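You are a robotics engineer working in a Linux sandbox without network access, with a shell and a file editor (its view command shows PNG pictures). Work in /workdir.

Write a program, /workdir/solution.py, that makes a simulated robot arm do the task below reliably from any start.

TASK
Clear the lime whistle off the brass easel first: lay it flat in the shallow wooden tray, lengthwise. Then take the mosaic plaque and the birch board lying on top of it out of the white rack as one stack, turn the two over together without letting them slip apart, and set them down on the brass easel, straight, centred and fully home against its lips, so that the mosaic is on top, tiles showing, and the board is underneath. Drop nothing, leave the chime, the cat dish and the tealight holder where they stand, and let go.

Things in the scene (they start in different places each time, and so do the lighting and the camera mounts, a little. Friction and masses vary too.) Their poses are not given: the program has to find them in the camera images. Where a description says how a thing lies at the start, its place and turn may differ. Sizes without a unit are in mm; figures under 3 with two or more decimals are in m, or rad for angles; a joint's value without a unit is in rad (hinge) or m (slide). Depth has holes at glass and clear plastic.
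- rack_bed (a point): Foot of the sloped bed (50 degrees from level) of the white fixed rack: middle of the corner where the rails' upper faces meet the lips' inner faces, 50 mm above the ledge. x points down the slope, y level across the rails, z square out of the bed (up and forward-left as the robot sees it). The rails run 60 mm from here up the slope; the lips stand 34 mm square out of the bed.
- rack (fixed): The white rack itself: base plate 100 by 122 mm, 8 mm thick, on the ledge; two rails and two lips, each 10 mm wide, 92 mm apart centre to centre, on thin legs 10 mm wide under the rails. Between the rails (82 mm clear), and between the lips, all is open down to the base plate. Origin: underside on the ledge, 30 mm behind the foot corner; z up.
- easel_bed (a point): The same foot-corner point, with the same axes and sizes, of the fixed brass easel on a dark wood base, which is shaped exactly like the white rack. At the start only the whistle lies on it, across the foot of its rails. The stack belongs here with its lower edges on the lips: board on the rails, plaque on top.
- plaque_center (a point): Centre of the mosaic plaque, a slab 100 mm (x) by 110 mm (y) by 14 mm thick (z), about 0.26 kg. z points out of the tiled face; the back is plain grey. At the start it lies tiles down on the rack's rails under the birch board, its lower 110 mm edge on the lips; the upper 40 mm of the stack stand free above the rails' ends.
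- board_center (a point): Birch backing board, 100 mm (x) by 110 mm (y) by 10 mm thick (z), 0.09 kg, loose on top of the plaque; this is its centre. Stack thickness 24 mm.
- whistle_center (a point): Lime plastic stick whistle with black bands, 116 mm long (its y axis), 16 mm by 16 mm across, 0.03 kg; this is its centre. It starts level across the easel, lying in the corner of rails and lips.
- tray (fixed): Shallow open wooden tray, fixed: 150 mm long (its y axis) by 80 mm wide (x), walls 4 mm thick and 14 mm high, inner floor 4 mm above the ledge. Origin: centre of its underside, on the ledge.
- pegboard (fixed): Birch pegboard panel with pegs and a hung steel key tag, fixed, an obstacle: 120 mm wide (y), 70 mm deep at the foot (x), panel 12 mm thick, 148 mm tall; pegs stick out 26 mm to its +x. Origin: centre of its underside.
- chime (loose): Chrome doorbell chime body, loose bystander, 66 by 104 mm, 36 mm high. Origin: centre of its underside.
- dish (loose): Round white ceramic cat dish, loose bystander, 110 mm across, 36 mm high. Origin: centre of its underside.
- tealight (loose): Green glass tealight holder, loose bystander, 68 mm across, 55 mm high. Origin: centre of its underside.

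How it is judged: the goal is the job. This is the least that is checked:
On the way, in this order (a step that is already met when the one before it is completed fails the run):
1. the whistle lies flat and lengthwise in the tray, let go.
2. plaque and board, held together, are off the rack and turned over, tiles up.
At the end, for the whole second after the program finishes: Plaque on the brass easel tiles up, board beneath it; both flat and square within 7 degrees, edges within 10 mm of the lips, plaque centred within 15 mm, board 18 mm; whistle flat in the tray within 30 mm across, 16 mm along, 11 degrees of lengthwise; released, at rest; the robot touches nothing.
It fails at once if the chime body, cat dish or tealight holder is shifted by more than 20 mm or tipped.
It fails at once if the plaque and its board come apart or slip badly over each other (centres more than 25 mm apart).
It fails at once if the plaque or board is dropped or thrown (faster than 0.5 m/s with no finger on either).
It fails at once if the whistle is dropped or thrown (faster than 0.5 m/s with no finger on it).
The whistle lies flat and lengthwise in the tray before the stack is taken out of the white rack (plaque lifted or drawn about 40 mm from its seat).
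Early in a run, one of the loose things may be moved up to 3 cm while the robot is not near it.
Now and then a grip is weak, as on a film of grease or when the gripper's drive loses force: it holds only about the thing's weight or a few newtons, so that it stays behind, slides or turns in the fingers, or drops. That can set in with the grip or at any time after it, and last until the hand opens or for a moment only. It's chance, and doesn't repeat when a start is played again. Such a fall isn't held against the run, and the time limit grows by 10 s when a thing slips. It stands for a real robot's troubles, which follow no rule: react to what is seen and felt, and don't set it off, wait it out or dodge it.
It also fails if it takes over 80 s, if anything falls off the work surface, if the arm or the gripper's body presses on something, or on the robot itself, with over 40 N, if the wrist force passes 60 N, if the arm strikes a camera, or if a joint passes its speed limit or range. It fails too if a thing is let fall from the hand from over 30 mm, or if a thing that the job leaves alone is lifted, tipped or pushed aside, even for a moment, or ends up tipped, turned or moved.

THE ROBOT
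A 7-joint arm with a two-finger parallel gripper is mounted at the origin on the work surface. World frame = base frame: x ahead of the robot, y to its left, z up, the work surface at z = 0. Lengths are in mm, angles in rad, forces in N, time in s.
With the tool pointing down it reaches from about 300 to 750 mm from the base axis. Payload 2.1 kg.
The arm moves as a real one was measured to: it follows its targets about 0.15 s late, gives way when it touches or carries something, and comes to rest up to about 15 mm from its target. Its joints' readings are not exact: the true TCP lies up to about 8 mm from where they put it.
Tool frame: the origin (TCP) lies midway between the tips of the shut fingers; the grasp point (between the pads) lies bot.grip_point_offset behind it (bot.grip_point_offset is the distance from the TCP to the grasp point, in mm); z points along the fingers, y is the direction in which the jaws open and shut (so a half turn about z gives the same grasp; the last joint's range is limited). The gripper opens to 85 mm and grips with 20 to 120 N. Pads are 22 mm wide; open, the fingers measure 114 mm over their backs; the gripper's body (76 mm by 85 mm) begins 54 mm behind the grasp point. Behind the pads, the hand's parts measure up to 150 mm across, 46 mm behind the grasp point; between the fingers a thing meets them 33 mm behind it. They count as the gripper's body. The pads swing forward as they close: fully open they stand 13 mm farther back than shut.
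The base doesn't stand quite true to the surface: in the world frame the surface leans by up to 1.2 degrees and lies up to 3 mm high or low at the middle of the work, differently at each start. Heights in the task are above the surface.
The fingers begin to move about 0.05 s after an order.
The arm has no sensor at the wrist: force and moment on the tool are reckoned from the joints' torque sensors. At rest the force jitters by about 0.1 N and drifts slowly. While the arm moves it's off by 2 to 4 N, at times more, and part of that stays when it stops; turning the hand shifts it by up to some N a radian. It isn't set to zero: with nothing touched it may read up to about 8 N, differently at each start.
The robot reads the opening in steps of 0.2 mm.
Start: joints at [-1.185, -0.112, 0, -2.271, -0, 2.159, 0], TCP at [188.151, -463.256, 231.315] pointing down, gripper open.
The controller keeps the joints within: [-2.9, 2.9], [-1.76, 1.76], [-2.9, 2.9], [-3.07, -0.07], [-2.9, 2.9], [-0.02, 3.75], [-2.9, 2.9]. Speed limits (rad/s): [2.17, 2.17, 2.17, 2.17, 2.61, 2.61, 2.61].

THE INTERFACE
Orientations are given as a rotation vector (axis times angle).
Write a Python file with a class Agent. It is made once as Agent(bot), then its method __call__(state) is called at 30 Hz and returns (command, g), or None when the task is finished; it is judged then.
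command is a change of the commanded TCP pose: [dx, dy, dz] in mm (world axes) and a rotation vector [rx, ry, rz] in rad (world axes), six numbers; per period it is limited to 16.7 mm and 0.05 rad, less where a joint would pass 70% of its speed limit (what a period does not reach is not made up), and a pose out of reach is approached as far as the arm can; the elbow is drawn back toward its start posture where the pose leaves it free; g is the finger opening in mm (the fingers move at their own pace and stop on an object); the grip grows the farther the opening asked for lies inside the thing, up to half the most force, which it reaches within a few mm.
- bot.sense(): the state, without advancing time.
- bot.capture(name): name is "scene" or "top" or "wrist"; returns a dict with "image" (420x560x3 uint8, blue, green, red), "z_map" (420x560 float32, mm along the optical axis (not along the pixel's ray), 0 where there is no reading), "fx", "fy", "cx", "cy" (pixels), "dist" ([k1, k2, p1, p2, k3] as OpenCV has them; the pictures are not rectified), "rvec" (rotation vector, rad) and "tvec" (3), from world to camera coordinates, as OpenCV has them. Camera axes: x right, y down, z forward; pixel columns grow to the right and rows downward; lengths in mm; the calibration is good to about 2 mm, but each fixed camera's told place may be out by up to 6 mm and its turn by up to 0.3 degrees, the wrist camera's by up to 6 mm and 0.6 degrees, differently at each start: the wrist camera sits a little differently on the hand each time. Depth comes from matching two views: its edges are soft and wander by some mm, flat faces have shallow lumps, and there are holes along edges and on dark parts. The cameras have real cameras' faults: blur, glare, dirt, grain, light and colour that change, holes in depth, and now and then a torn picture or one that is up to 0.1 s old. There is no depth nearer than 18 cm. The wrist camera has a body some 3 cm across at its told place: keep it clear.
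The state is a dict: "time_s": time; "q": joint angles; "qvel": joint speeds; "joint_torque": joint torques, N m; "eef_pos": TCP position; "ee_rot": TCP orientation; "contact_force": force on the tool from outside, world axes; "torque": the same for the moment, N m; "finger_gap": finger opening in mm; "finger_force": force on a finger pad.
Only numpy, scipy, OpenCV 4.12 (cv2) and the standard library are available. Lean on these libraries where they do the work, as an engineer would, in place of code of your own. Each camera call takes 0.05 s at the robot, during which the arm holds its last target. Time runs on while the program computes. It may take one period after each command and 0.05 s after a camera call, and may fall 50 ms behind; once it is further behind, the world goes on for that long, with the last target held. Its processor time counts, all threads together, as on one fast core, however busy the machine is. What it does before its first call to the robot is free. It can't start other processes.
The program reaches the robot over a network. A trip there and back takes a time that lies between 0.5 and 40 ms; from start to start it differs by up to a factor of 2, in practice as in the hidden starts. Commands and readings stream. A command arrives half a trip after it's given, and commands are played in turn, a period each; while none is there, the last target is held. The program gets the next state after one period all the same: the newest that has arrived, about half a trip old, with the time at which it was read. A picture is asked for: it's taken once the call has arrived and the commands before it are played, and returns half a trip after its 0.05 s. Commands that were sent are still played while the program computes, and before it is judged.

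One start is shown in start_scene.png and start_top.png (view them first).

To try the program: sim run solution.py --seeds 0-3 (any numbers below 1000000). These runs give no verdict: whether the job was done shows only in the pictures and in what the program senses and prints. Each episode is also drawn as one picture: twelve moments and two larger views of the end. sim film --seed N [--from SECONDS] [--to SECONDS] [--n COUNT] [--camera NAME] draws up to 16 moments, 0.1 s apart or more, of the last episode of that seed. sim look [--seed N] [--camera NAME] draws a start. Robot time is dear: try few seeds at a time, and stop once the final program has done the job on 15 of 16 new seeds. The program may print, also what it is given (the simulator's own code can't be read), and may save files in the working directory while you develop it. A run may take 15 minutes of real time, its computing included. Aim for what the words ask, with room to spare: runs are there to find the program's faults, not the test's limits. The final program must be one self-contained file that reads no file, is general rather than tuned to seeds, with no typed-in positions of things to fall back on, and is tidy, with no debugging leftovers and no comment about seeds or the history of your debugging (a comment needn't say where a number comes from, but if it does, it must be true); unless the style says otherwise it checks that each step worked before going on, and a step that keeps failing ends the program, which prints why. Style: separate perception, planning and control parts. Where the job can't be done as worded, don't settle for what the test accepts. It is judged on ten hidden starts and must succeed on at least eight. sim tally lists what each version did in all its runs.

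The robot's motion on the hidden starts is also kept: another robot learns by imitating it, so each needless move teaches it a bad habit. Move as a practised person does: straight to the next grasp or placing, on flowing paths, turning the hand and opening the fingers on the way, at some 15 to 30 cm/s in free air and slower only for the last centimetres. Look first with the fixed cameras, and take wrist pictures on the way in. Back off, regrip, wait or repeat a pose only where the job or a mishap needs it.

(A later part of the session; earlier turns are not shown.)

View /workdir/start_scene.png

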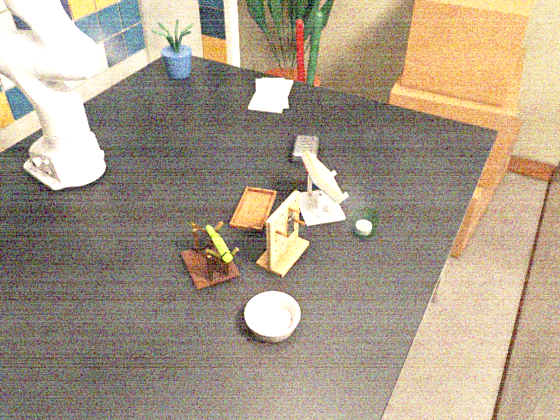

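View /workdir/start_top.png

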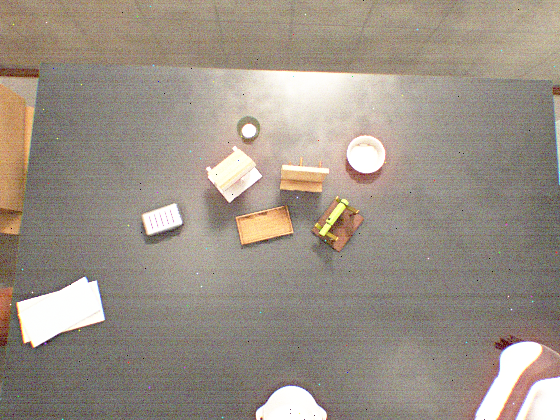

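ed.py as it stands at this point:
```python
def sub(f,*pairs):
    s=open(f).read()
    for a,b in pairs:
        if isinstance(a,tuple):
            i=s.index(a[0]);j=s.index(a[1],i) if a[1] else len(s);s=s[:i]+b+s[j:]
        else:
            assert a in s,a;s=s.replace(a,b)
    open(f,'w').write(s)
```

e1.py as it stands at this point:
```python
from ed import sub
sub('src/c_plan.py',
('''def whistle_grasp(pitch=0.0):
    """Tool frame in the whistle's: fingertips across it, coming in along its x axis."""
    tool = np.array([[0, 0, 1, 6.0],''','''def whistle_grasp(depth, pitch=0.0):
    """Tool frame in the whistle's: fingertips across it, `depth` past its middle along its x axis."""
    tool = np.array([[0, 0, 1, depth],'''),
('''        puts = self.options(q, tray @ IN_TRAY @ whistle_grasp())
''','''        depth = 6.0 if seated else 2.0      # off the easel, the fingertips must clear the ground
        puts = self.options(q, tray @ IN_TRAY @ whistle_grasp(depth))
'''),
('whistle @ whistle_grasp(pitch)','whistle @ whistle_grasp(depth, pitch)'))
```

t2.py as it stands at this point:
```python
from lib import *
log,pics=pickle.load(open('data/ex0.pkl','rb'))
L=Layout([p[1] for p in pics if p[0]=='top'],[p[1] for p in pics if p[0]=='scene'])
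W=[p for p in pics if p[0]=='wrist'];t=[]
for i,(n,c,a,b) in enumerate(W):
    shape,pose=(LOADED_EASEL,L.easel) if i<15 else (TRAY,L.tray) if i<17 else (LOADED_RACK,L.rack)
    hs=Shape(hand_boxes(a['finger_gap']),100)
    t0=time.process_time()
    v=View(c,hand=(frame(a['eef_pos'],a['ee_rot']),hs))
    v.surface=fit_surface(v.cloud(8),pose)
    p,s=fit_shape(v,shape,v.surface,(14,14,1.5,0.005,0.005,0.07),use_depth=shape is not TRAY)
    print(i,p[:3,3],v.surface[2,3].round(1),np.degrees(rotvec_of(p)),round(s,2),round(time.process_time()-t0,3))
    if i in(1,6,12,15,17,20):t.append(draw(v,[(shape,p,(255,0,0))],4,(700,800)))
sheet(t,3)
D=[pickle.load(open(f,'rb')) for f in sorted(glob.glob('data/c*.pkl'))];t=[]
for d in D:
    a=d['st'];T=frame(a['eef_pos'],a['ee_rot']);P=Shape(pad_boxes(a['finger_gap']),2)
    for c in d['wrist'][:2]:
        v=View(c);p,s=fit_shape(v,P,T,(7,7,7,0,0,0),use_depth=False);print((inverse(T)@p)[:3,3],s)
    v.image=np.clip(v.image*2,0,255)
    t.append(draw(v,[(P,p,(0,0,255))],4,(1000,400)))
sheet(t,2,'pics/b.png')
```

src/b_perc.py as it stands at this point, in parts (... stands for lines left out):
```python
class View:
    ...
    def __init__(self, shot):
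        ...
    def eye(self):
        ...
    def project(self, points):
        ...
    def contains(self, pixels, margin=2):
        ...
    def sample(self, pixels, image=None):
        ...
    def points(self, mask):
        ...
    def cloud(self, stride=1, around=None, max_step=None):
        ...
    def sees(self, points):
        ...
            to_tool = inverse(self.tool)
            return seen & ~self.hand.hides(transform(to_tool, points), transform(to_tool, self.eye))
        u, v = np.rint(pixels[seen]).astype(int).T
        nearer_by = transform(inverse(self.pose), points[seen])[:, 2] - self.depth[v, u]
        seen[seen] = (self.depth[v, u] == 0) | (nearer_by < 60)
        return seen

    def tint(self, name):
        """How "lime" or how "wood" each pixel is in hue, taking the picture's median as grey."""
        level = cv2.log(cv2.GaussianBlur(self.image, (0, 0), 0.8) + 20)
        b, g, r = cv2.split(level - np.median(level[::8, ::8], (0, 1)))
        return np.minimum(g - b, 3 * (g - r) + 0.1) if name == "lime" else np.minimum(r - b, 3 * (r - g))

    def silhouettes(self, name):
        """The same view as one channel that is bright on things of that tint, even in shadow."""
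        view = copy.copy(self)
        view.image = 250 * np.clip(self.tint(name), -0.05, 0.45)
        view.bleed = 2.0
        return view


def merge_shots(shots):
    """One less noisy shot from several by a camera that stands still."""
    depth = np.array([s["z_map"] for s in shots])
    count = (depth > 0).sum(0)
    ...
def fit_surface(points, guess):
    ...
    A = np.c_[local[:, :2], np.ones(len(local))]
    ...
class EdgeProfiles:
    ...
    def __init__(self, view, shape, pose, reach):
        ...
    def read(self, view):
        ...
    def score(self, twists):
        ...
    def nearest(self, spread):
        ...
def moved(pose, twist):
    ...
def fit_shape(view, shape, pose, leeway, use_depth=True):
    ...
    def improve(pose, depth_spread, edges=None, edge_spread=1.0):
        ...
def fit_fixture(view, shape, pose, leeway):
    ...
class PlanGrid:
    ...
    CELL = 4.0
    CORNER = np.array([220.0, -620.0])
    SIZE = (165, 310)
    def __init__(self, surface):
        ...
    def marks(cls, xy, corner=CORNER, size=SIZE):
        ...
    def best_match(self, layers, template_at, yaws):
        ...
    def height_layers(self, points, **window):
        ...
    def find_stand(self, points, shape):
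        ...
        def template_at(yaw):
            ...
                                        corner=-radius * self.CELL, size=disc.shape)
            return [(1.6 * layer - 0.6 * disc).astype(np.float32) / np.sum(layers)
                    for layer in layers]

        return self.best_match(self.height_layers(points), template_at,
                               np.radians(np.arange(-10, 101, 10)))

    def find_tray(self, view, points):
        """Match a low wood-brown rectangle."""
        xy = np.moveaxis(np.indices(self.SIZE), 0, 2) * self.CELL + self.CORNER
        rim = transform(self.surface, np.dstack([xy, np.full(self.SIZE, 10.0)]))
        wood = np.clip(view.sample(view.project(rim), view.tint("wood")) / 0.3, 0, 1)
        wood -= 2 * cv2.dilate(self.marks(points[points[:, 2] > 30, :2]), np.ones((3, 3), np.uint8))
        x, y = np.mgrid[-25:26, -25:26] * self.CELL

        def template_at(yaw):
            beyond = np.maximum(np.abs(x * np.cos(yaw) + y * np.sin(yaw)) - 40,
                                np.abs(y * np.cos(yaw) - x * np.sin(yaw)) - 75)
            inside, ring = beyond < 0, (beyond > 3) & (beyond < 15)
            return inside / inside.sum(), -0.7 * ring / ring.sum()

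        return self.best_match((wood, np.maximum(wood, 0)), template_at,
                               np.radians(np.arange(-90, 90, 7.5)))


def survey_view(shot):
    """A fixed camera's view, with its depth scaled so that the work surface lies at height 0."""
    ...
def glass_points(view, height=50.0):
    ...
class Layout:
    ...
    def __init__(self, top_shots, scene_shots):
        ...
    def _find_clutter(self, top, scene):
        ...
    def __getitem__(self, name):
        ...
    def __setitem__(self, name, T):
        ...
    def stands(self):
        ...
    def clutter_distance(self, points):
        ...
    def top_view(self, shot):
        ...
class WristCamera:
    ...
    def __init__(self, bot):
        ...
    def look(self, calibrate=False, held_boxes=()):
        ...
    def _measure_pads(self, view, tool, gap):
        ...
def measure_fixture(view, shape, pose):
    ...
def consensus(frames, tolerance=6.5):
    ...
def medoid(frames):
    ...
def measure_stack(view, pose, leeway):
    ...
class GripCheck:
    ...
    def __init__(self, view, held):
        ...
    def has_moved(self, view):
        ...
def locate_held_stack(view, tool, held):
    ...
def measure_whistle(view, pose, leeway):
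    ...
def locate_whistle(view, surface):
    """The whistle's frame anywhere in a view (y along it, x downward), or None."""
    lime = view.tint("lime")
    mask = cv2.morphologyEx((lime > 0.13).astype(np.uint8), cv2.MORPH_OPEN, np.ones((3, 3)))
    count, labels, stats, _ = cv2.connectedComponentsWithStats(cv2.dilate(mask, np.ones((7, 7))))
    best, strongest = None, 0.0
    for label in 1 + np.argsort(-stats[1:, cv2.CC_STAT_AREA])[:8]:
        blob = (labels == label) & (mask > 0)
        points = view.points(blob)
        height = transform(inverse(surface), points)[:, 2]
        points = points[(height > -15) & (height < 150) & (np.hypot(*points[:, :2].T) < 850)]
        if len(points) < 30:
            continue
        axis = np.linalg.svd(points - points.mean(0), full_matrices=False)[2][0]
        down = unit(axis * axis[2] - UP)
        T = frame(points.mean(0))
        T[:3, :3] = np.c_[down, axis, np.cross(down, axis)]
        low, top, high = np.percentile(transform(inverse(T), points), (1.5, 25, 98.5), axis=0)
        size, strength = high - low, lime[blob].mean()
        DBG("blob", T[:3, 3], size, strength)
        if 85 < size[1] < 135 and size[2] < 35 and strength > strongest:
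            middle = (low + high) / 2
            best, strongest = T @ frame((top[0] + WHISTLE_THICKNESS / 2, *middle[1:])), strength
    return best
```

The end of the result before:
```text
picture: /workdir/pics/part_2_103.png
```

```bash
cd /workdir && cat cap.py lib.py t4.py; ls data/c*
```

```text
import numpy as np, pickle, time, os
class Agent:
    def __init__(s, bot):
        s.bot=bot
        print([a for a in dir(bot) if not a.startswith('_')], bot.grip_point_offset)
    def __call__(s, st):
        d={'st':st}
        for n in ('scene','top','wrist'):
            d[n]=[s.bot.capture(n) for _ in range(3)]
        k=len([f for f in os.listdir('/workdir/data') if f.startswith('c')])
        pickle.dump(d,open(f'/workdir/data/c{k}_{time.time():.0f}.pkl','wb'))
        print(st)
        for n in ('scene','top','wrist'):
            print(n,{k:v for k,v in d[n][0].items() if k not in('image','z_map')})
        return None
import pickle,glob,time,numpy as np,cv2
np.set_printoptions(precision=2,suppress=True,linewidth=180)
def DBG(*a): print(*[round(float(x),3) if isinstance(x,(float,np.floating)) else x for x in a])
for f in sorted(glob.glob('/workdir/src/*.py')): exec(compile(open(f).read(),f,'exec'))
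def draw(view,items,scale=3,crop=True,occ=None):
    im=cv2.resize(np.clip(view.image,0,255).astype('uint8'),None,fx=scale,fy=scale,interpolation=cv2.INTER_CUBIC);A=[]
    for shape,pose,col in items:
        e=EdgeProfiles(view,shape,pose,3)
        if not e.count: continue
        for p in e.pixels: cv2.circle(im,tuple(int(round(x)) for x in (p+.5)*scale-.5),1,col,-1)
        A.append(e.pixels)
    if crop and A:
        A=np.vstack(A);c=((A.min(0)+A.max(0))/2*scale).astype(int);w,h=crop if crop is not True else (640,640)
        x=int(np.clip(c[0]-w//2,0,im.shape[1]-w));y=int(np.clip(c[1]-h//2,0,im.shape[0]-h));im=im[y:y+h,x:x+w]
    return im
def sheet(t,n,name='pics/a.png'):
    t=list(t)+[t[0]*0]*(-len(t)%n);cv2.imwrite(name,np.vstack([np.hstack(t[i:i+n]) for i in range(0,len(t),n)]))
from lib import *
D=[pickle.load(open(f,'rb')) for f in sorted(glob.glob('data/c*.pkl'))];t=[]
import lib
for d in D:
    L=Layout(d['top'],d['scene']);q=d['st']['q'];K=Kinematics(q);P=Planner(L,K);t0=time.process_time()
    w=L['easel']@WHISTLE_SEAT;m,s=P.choose(q,w,True);p=pose_of(K.forward(q)[0]);print(time.process_time()-t0)
    def go(goal,leave,app,load=NO_LOAD):
        global q,p
        t0=time.process_time();st=P.path(q,p,goal,leave,app,load);dt=time.process_time()-t0;Q=K.follow(q,[frame_of(x) for x in p+np.cumsum(st,0)],1)[0];q=Q[-1];p=goal
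        print('      T %.1f cpu %.2f room %.2f vmax %d'%(len(st)/30,dt,K.room(Q).min(),np.linalg.norm(st[:,:3],axis=1).max()*30),q)
    g=w@m.hold;go(pose_of(g,m.take_turn),np.zeros(3),85*g[:3,2])
    go(pose_of(L['tray']@m.put,m.put_turn),60*unit(UP-.7*g[:3,2]),-65*UP,load_balls(inverse(m.hold),(0,50),11))
    seat=L['rack']@STACK_SEAT;go(pose_of(seat@s.hold,s.take_turn),75*UP,85*seat[:3,0]);L.rack_loaded=False
    go(pose_of(L['easel']@STACK_SEAT@frame((-10,0,3))@TURNED_OVER@s.hold,s.put_turn),seat[:3,:3]@(-70,0,16),-70*UP,load_balls(inverse(s.hold),(42,47),14))
data/c0_1799214764.pkl
data/c1_1799214777.pkl
data/c2_1799214777.pkl
data/c3_1799214777.pkl
data/c4_1799214777.pkl
data/c5_1799214784.pkl
data/c6_1799214784.pkl
data/c7_1799214785.pkl
```

```bash
cd /workdir && cat > cap.py <<'E'
import pickle, time
class Agent:
    def __init__(s, bot): s.bot=bot
    def __call__(s, st):
        d={'st':st}
        d['wrist']=[s.bot.capture('wrist')]
        d['top']=[s.bot.capture('top') for _ in range(3)]
        d['scene']=[s.bot.capture('scene')]
        n=f'/workdir/data/s{time.time()*1000:.0f}.pkl'
        pickle.dump(d,open(n,'wb'));print(n)
        return None
E
sim run cap.py --seeds 100-131 > out.txt; python3 - <<'E'
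import re,os
s=open('/workdir/out.txt').read()
for seed,f in re.findall(r'seed (\d+): ran.*?(/workdir/data/s\d+\.pkl)',s,re.S): os.rename(f,f'/workdir/data/l{seed}.pkl')
E
cat > t10.py <<'E'
from lib import *
import lib,sys
t=[]
for f in sorted(glob.glob('data/l*.pkl'))+sorted(glob.glob('data/c*.pkl')):
    d=pickle.load(open(f,'rb'));out=[]
    lib.DBG=lambda *a: out.append('%s %.2f %.2f'%a[:3])
    try: L=Layout(d['top'],d['scene'])
    except Mishap as e: print(f,e,out);continue
    print(f,out)
    v=survey_view(merge_shots(d['top']))
    im=draw(v,[(LOADED_EASEL,L['easel'],(0,255,255)),(LOADED_RACK,L['rack'],(255,0,0)),(TRAY,L['tray'],(0,0,255))],1,crop=False)[100:330,100:460].copy()
    cv2.putText(im,f[5:9],(3,14),0,.5,(255,255,255));t.append(im)
sheet(t[:20],4);sheet(t[20:],4,'pics/b.png')
E
python3 t10.py
```

```text
data/l100.pkl ['easel 0.64 0.91', 'rack 0.62 0.98', 'tray 0.94 0.99']
data/l101.pkl ['easel 0.64 0.91', 'rack 0.57 0.94', 'tray 0.94 1.00']
data/l102.pkl ['easel 0.64 0.86', 'rack 0.61 0.95', 'tray 0.93 0.64']
data/l103.pkl ['easel 0.65 0.86', 'rack 0.60 0.85', 'tray 0.43 0.35']
data/l104.pkl ['easel 0.62 0.96', 'rack 0.63 1.00', 'tray 0.91 0.98']
data/l105.pkl ['easel 0.59 0.89', 'rack 0.53 0.95', 'tray 0.92 1.00']
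data/l106.pkl ['easel 0.67 0.89', 'rack 0.55 0.93', 'tray 0.94 0.52']
data/l107.pkl ['easel 0.60 0.88', 'rack 0.58 0.91', 'tray 0.93 0.59']
data/l108.pkl ['easel 0.66 0.86', 'rack 0.63 0.98', 'tray 0.96 0.74']
data/l109.pkl ['easel 0.66 0.89', 'rack 0.61 0.87', 'tray 0.94 0.56']
data/l110.pkl ['easel 0.63 0.88', 'rack 0.64 0.97', 'tray 0.88 0.14']
data/l111.pkl ['easel 0.66 0.90', 'rack 0.60 0.96', 'tray 0.94 0.92']
data/l112.pkl ['easel 0.63 0.86', 'rack 0.60 0.93', 'tray 0.93 0.61']
data/l113.pkl ['easel 0.65 0.91', 'rack 0.59 0.97', 'tray 0.93 0.76']
data/l114.pkl ['easel 0.63 0.92', 'rack 0.59 0.97', 'tray 0.96 0.97']
data/l115.pkl ['easel 0.62 0.81', 'rack 0.61 0.96', 'tray 0.92 0.56']
data/l116.pkl ['easel 0.65 0.85', 'rack 0.61 0.92', 'tray 0.95 0.52']
data/l117.pkl ['easel 0.62 0.89', 'rack 0.60 0.99', 'tray 0.94 0.99']
data/l118.pkl ['easel 0.64 0.90', 'rack 0.61 0.79', 'tray 0.75 0.72']
data/l119.pkl ['easel 0.63 0.89', 'rack 0.68 0.90', 'tray 0.96 0.55']
data/l120.pkl ['easel 0.64 0.91', 'rack 0.57 0.97', 'tray 0.93 0.72']
data/l121.pkl ['easel 0.60 0.90', 'rack 0.60 0.91', 'tray 0.87 0.78']
data/l122.pkl ['easel 0.65 0.93', 'rack 0.59 0.87', 'tray 0.96 0.99']
data/l123.pkl ['easel 0.67 0.87', 'rack 0.55 0.95', 'tray 0.81 0.61']
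data/l124.pkl ['easel 0.65 0.71', 'rack 0.56 0.91', 'tray 0.94 1.00']
data/l125.pkl ['easel 0.67 0.86', 'rack 0.58 0.92', 'tray 0.93 0.53']
data/l126.pkl ['easel 0.68 0.92', 'rack 0.55 0.95', 'tray 0.84 0.64']
data/l127.pkl ['easel 0.70 0.84', 'rack 0.59 0.84', 'tray 0.91 0.85']
data/l128.pkl ['easel 0.61 0.88', 'rack 0.63 0.98', 'tray 0.90 0.96']
data/l129.pkl ['easel 0.63 0.83', 'rack 0.58 0.93', 'tray 0.94 0.81']
data/l130.pkl ['easel 0.66 0.86', 'rack 0.64 0.88', 'tray 0.90 1.00']
data/l131.pkl ['easel 0.63 0.90', 'rack 0.54 0.98', 'tray 0.94 0.94']
data/c0_1799214764.pkl ['easel 0.63 0.92', 'rack 0.64 0.90', 'tray 0.92 1.00']
data/c1_1799214777.pkl ['easel 0.69 0.88', 'rack 0.60 0.97', 'tray 0.92 0.96']
data/c2_1799214777.pkl ['easel 0.63 0.90', 'rack 0.58 0.90', 'tray 0.91 0.92']
data/c3_1799214777.pkl ['easel 0.62 0.91', 'rack 0.56 0.88', 'tray 0.93 0.66']
data/c4_1799214777.pkl ['easel 0.66 0.89', 'rack 0.58 0.95', 'tray 0.89 0.98']
data/c5_1799214784.pkl ['easel 0.68 0.86', 'rack 0.48 0.80', 'tray 0.93 0.60']
data/c6_1799214784.pkl ['easel 0.64 0.90', 'rack 0.54 0.95', 'tray 0.93 0.99']
data/c7_1799214785.pkl ['easel 0.63 0.90', 'rack 0.56 0.96', 'tray 0.92 0.92']
```

```bash
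cd /workdir && cat > t11.py <<'E'
from lib import *
import sys
t=[]
for s in sys.argv[1:]:
    d=pickle.load(open(f'data/l{s}.pkl','rb'));v=survey_view(merge_shots(d['top']))
    w=v.tint('wood');dep=v.depth
    pts=np.zeros(dep.shape);m=dep>0;pts[m]=transform(inverse(v.surface),v.points(m))[:,2]
    row=[np.clip(v.image,0,255).astype('uint8'),cv2.cvtColor(np.clip(w*500,0,255).astype('uint8'),8),cv2.applyColorMap(np.clip(pts*4+40,0,255).astype('uint8'),2)]
    t+=[cv2.resize(x[100:330,130:430],None,fx=1.6,fy=1.6) for x in row]
sheet(t,3,'pics/w.png')
E
python3 t11.py 103 110 118 123
```

View /workdir/pics/w.png

View /workdir/pics/a.png

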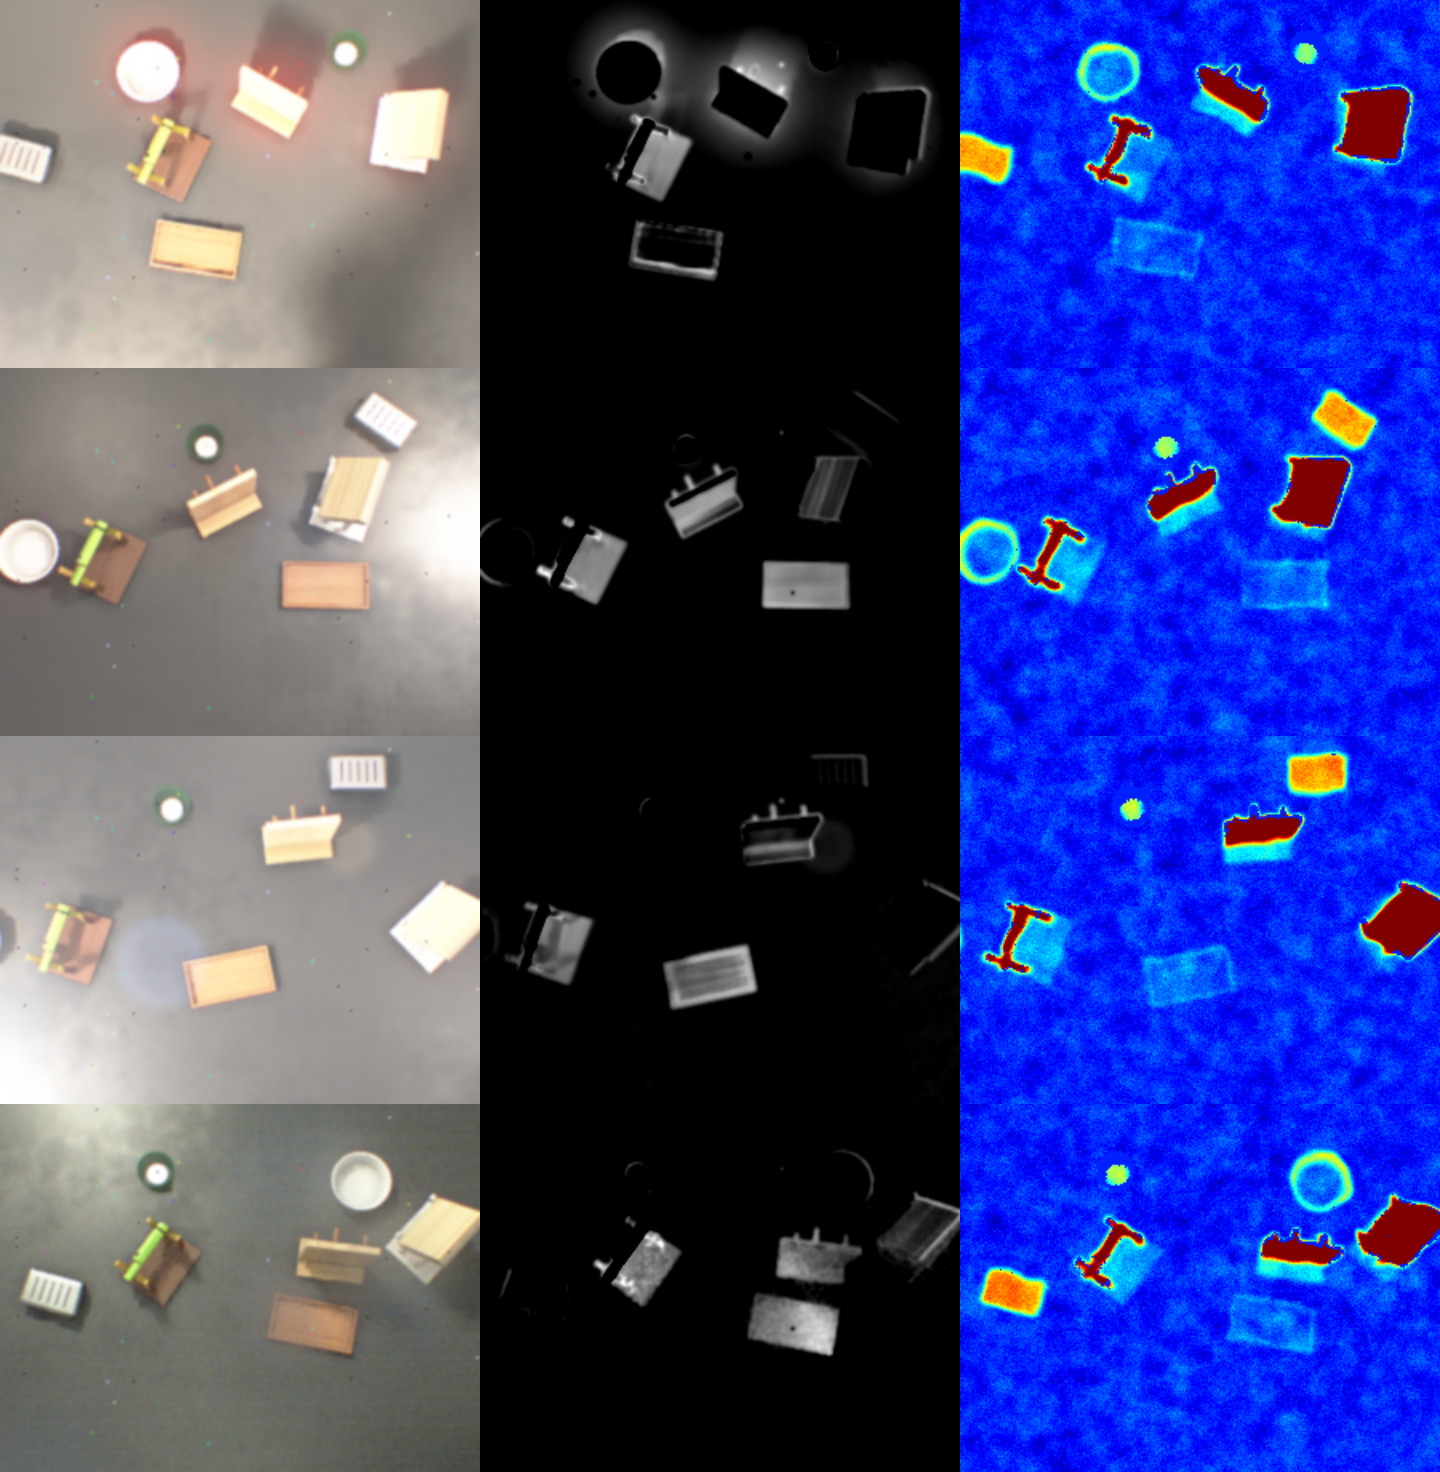

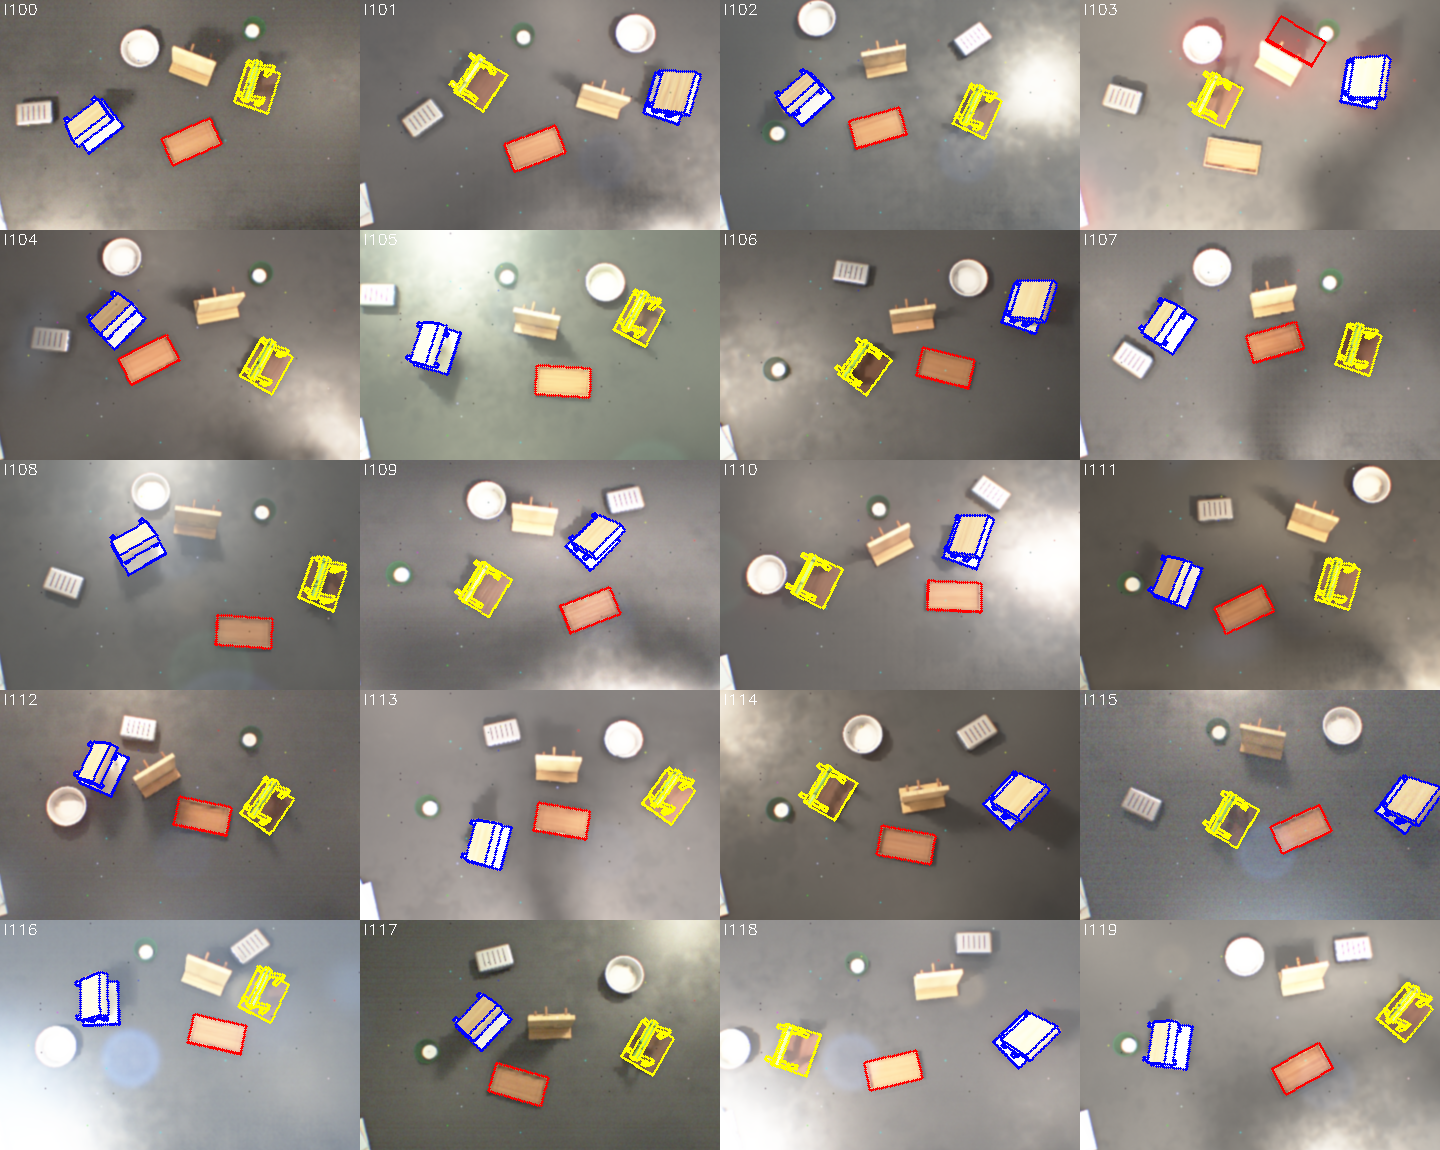

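```bash
cd /workdir && cat > t12.py <<'E'
from lib import *
for f in sorted(glob.glob('data/l*.pkl')):
    d=pickle.load(open(f,'rb'))
    print(f,*[(n,[int(np.median(s['image'])) for s in d[n]],round(float((d[n][0]['image'].max(2)>250).mean()),3)) for n in ('top','scene','wrist')])
for f in sorted(glob.glob('data/r*.pkl')):
    d=pickle.load(open(f,'rb'))
    print(f,[int(np.median(c['image'])) for n,c,_ in d['pics'] if n=='top'][:1],[int(np.median(c['image'])) for n,c,_ in d['pics'] if n=='wrist'][:12])
E
python3 t12.py; cat t7.py | head -20
```

```text
data/l100.pkl ('top', [113, 111, 111], 0.039) ('scene', [57], 0.0) ('wrist', [107], 0.01)
data/l101.pkl ('top', [126, 124, 125], 0.03) ('scene', [104], 0.048) ('wrist', [89], 0.004)
data/l102.pkl ('top', [126, 123, 129], 0.025) ('scene', [72], 0.017) ('wrist', [78], 0.0)
data/l103.pkl ('top', [156, 152, 152], 0.076) ('scene', [116], 0.034) ('wrist', [112], 0.007)
data/l104.pkl ('top', [109, 109, 109], 0.013) ('scene', [75], 0.008) ('wrist', [103], 0.007)
data/l105.pkl ('top', [144, 146, 143], 0.066) ('scene', [111], 0.035) ('wrist', [140], 0.025)
data/l106.pkl ('top', [100, 100, 100], 0.004) ('scene', [95], 0.01) ('wrist', [109], 0.01)
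data/l107.pkl ('top', [134, 134, 135], 0.043) ('scene', [93], 0.045) ('wrist', [106], 0.006)
data/l108.pkl ('top', [104, 104, 104], 0.009) ('scene', [108], 0.041) ('wrist', [97], 0.0)
data/l109.pkl ('top', [138, 147, 132], 0.076) ('scene', [109], 0.055) ('wrist', [89], 0.001)
data/l110.pkl ('top', [125, 124, 125], 0.034) ('scene', [143], 0.204) ('wrist', [117], 0.011)
data/l111.pkl ('top', [101, 101, 101], 0.031) ('scene', [87], 0.049) ('wrist', [108], 0.033)
data/l112.pkl ('top', [103, 106, 105], 0.015) ('scene', [90], 0.022) ('wrist', [97], 0.0)
data/l113.pkl ('top', [152, 152, 152], 0.038) ('scene', [87], 0.018) ('wrist', [97], 0.0)
data/l114.pkl ('top', [91, 91, 91], 0.005) ('scene', [75], 0.004) ('wrist', [105], 0.0)
data/l115.pkl ('top', [112, 115, 112], 0.004) ('scene', [99], 0.046) ('wrist', [129], 0.027)
data/l116.pkl ('top', [175, 172, 171], 0.128) ('scene', [87], 0.014) ('wrist', [130], 0.001)
data/l117.pkl ('top', [91, 91, 91], 0.005) ('scene', [91], 0.055) ('wrist', [85], 0.0)
data/l118.pkl ('top', [158, 160, 157], 0.104) ('scene', [138], 0.076) ('wrist', [111], 0.009)
data/l119.pkl ('top', [151, 155, 152], 0.062) ('scene', [112], 0.023) ('wrist', [78], 0.0)
data/l120.pkl ('top', [109, 103, 109], 0.023) ('scene', [131], 0.044) ('wrist', [175], 0.132)
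data/l121.pkl ('top', [100, 98, 100], 0.004) ('scene', [108], 0.054) ('wrist', [122], 0.002)
data/l122.pkl ('top', [89, 89, 89], 0.002) ('scene', [117], 0.029) ('wrist', [100], 0.0)
data/l123.pkl ('top', [99, 99, 99], 0.003) ('scene', [122], 0.04) ('wrist', [127], 0.021)
data/l124.pkl ('top', [131, 130, 130], 0.023) ('scene', [109], 0.043) ('wrist', [94], 0.006)
data/l125.pkl ('top', [112, 114, 114], 0.018) ('scene', [96], 0.024) ('wrist', [107], 0.0)
data/l126.pkl ('top', [149, 149, 149], 0.071) ('scene', [98], 0.032) ('wrist', [126], 0.007)
data/l127.pkl ('top', [93, 93, 93], 0.002) ('scene', [67], 0.0) ('wrist', [94], 0.0)
data/l128.pkl ('top', [103, 113, 109], 0.032) ('scene', [83], 0.004) ('wrist', [126], 0.064)
data/l129.pkl ('top', [125, 115, 123], 0.037) ('scene', [70], 0.021) ('wrist', [105], 0.016)
data/l130.pkl ('top', [123, 124, 122], 0.035) ('scene', [101], 0.028) ('wrist', [91], 0.0)
data/l131.pkl ('top', [127, 130, 128], 0.033) ('scene', [100], 0.026) ('wrist', [94], 0.003)
data/r1799215509_426_119.pkl [123] [171, 192, 179, 176, 177, 168, 158, 163, 172, 177, 162, 172]
data/r1799215840_530_87.pkl [141] [104, 90, 91, 75, 73, 109, 90, 89, 85, 91, 86, 78]
data/r1799216271_544_105.pkl [114] [109, 118, 115, 99, 97, 98, 106, 120, 98, 97, 95, 109]
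data/r1799216272_437_11.pkl [100] [99, 79, 95, 99, 81, 96, 96, 98, 87, 94, 87, 86]
data/r1799216275_531_87.pkl [141] [104, 92, 92, 86, 90, 85, 71, 82, 84, 92, 92, 86]
data/r1799216444_531_87.pkl [141] [104, 92, 91, 84, 91, 85, 63, 91, 76, 65, 87, 93]
data/r1799216476_411_118.pkl [112] [109, 106, 101, 109, 109, 106, 97, 105, 95, 97, 112, 105]
data/r1799216476_443_-97.pkl [127] [122, 130, 109, 116, 112, 115, 109, 109, 107, 101, 117, 127]
data/r1799216477_466_57.pkl [133] [113, 128, 149, 95, 112, 99, 127, 112, 87, 92, 112, 133]
data/r1799216478_526_-11.pkl [160] [76, 82, 86, 82, 81, 81, 82, 84, 80, 83, 82, 89]
data/r1799216590_466_57.pkl [133] [113, 97, 117, 120, 120, 122, 102, 114, 110, 118, 111, 96]
data/r1799216691_526_-11.pkl [160] [76, 82, 89, 83, 81, 81, 95, 66, 82, 82, 82, 84]
data/r1799216777_443_-97.pkl [127] [122, 131, 115, 123, 113, 118, 110, 109, 112, 106, 108, 96]
from lib import *
def getview(d,k):
    i,pose,tool=d['views'][k];v=View(d['pics'][i][1]);v.pose=pose;v.tool=tool;v.hand=Shape(hand_boxes(d['pics'][i][2]['finger_gap']));return v
if __name__=='__main__':
  d=pickle.load(open(sorted(glob.glob('data/r*.pkl'))[1],'rb'));t=[];rack=d['layout'][1]
  for k in (12,13,14,15):
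    v=getview(d,k)
    if k<15:
        r=measure_fixture(v,LOADED_RACK,rack);p=measure_stack(v,r@STACK_SEAT,(2,14,1,0,0,.02));it=[(LOADED_RACK,r,(0,0,255)),(STACK,p,(0,255,0))]
    else:
        h=inverse(stack_grasp(np.radians(-8))@frame(rotvec=(0,0,np.pi)));p,s=fit_shape(v,STACK,v.tool@h,(8,8,1,0,0,.1),use_depth=False);print(s,(inverse(v.tool@h)@p));it=[(STACK,v.tool@h,(0,0,255)),(STACK,p,(0,255,0))]
    v.image=v.image*1.4;t.append(draw(v,it,4,(560,900)))
  sheet(t,4)
```

```bash
cd /workdir && cp src/b_perc.py b_perc.old && cat > e1.py <<'E'
from ed import sub
sub('src/b_perc.py',
(('    def tint(self, name):','    def silhouettes'),'''    def tint(self, name):
        """How "lime" or how "wood" each pixel is in hue, taking the picture's median as grey.

        Where the leading channel is overexposed, its lead over the next one cannot be told.
        """
        lead, second, slack = {"lime": (1, 2, 0.1), "wood": (2, 1, 0.0)}[name]
        image = cv2.GaussianBlur(self.image, (0, 0), 0.8)
        level = cv2.log(image + 20)
        level = cv2.split(level - np.median(level[::8, ::8], (0, 1)))
        slack = slack + 0.5 * np.clip((image[..., lead] - 238) / 12, 0, 1)
        return np.minimum(level[lead] - level[0], 3 * (level[lead] - level[second]) + slack)

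'''),
(('    def find_tray(self, view, points):','        x, y = np.mgrid[-25:26'),'''    def find_tray(self, view, points):
        """Match a slightly raised, wood-brown rectangle."""
        xy = np.moveaxis(np.indices(self.SIZE), 0, 2) * self.CELL + self.CORNER
        rim = transform(self.surface, np.dstack([xy, np.full(self.SIZE, 10.0)]))
        pixels = view.project(rim)
        wood = np.clip(view.sample(pixels, view.tint("wood")) / 0.3, 0, 1)
        height = 10 + transform(inverse(view.pose), rim)[..., 2] - view.sample(pixels, view.depth)
        raised = np.where(np.abs(height) < 20, np.clip(height / 6, -1, 1), 0)
        tall = cv2.dilate(self.marks(points[points[:, 2] > 30, :2]), np.ones((3, 3), np.uint8))
        likeness = (wood + raised) / 2 - 2 * tall
'''),
('self.best_match((wood, np.maximum(wood, 0))','self.best_match((likeness, np.maximum(likeness, 0))'),
('count, labels, stats, _ =','_, labels, stats, _ ='))
E
python3 e1.py; python3 t10.py | cut -c1-100
```

```text
data/l100.pkl ['easel 0.64 0.91', 'rack 0.62 0.98', 'tray 0.77 0.99']
data/l101.pkl ['easel 0.64 0.91', 'rack 0.57 0.94', 'tray 0.74 0.99']
data/l102.pkl ['easel 0.64 0.86', 'rack 0.61 0.95', 'tray 0.72 0.64']
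data/l103.pkl ['easel 0.65 0.86', 'rack 0.60 0.85', 'tray 0.54 0.69']
data/l104.pkl ['easel 0.62 0.96', 'rack 0.63 1.00', 'tray 0.74 0.98']
data/l105.pkl ['easel 0.59 0.89', 'rack 0.53 0.95', 'tray 0.71 1.00']
data/l106.pkl ['easel 0.67 0.89', 'rack 0.55 0.93', 'tray 0.76 0.51']
data/l107.pkl ['easel 0.60 0.88', 'rack 0.58 0.91', 'tray 0.73 0.57']
data/l108.pkl ['easel 0.66 0.86', 'rack 0.63 0.98', 'tray 0.76 0.74']
data/l109.pkl ['easel 0.66 0.89', 'rack 0.61 0.87', 'tray 0.75 0.56']
data/l110.pkl ['easel 0.63 0.88', 'rack 0.64 0.97', 'tray 0.72 0.14']
data/l111.pkl ['easel 0.66 0.90', 'rack 0.60 0.96', 'tray 0.65 0.92']
data/l112.pkl ['easel 0.63 0.86', 'rack 0.60 0.93', 'tray 0.70 0.57']
data/l113.pkl ['easel 0.65 0.91', 'rack 0.59 0.97', 'tray 0.70 0.83']
data/l114.pkl ['easel 0.63 0.92', 'rack 0.59 0.97', 'tray 0.73 0.97']
data/l115.pkl ['easel 0.62 0.81', 'rack 0.61 0.96', 'tray 0.77 0.45']
data/l116.pkl ['easel 0.65 0.85', 'rack 0.61 0.92', 'tray 0.78 0.52']
data/l117.pkl ['easel 0.62 0.89', 'rack 0.60 0.99', 'tray 0.80 0.99']
data/l118.pkl ['easel 0.64 0.90', 'rack 0.61 0.79', 'tray 0.75 0.79']
data/l119.pkl ['easel 0.63 0.89', 'rack 0.68 0.90', 'tray 0.73 0.49']
data/l120.pkl ['easel 0.64 0.91', 'rack 0.57 0.97', 'tray 0.70 0.72']
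data/l121.pkl ['easel 0.60 0.90', 'rack 0.60 0.91', 'tray 0.70 0.78']
data/l122.pkl ['easel 0.65 0.93', 'rack 0.59 0.87', 'tray 0.75 0.99']
data/l123.pkl ['easel 0.67 0.87', 'rack 0.55 0.95', 'tray 0.69 0.53']
data/l124.pkl ['easel 0.65 0.71', 'rack 0.56 0.91', 'tray 0.70 1.00']
data/l125.pkl ['easel 0.67 0.86', 'rack 0.58 0.92', 'tray 0.73 0.46']
data/l126.pkl ['easel 0.68 0.92', 'rack 0.55 0.95', 'tray 0.73 0.64']
data/l127.pkl ['easel 0.70 0.84', 'rack 0.59 0.84', 'tray 0.69 0.94']
data/l128.pkl ['easel 0.61 0.88', 'rack 0.63 0.98', 'tray 0.75 0.96']
data/l129.pkl ['easel 0.63 0.83', 'rack 0.58 0.93', 'tray 0.75 0.85']
data/l130.pkl ['easel 0.66 0.86', 'rack 0.64 0.88', 'tray 0.72 1.00']
data/l131.pkl ['easel 0.63 0.90', 'rack 0.54 0.98', 'tray 0.75 0.94']
data/c0_1799214764.pkl ['easel 0.63 0.92', 'rack 0.64 0.90', 'tray 0.72 1.00']
data/c1_1799214777.pkl ['easel 0.69 0.88', 'rack 0.60 0.97', 'tray 0.75 0.96']
data/c2_1799214777.pkl ['easel 0.63 0.90', 'rack 0.58 0.90', 'tray 0.69 0.92']
data/c3_1799214777.pkl ['easel 0.62 0.91', 'rack 0.56 0.88', 'tray 0.72 0.66']
data/c4_1799214777.pkl ['easel 0.66 0.89', 'rack 0.58 0.95', 'tray 0.70 0.98']
data/c5_1799214784.pkl ['easel 0.68 0.86', 'rack 0.48 0.80', 'tray 0.76 0.54']
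data/c6_1799214784.pkl ['easel 0.64 0.90', 'rack 0.54 0.95', 'tray 0.76 0.99']
data/c7_1799214785.pkl ['easel 0.63 0.90', 'rack 0.56 0.96', 'tray 0.74 0.92']
```

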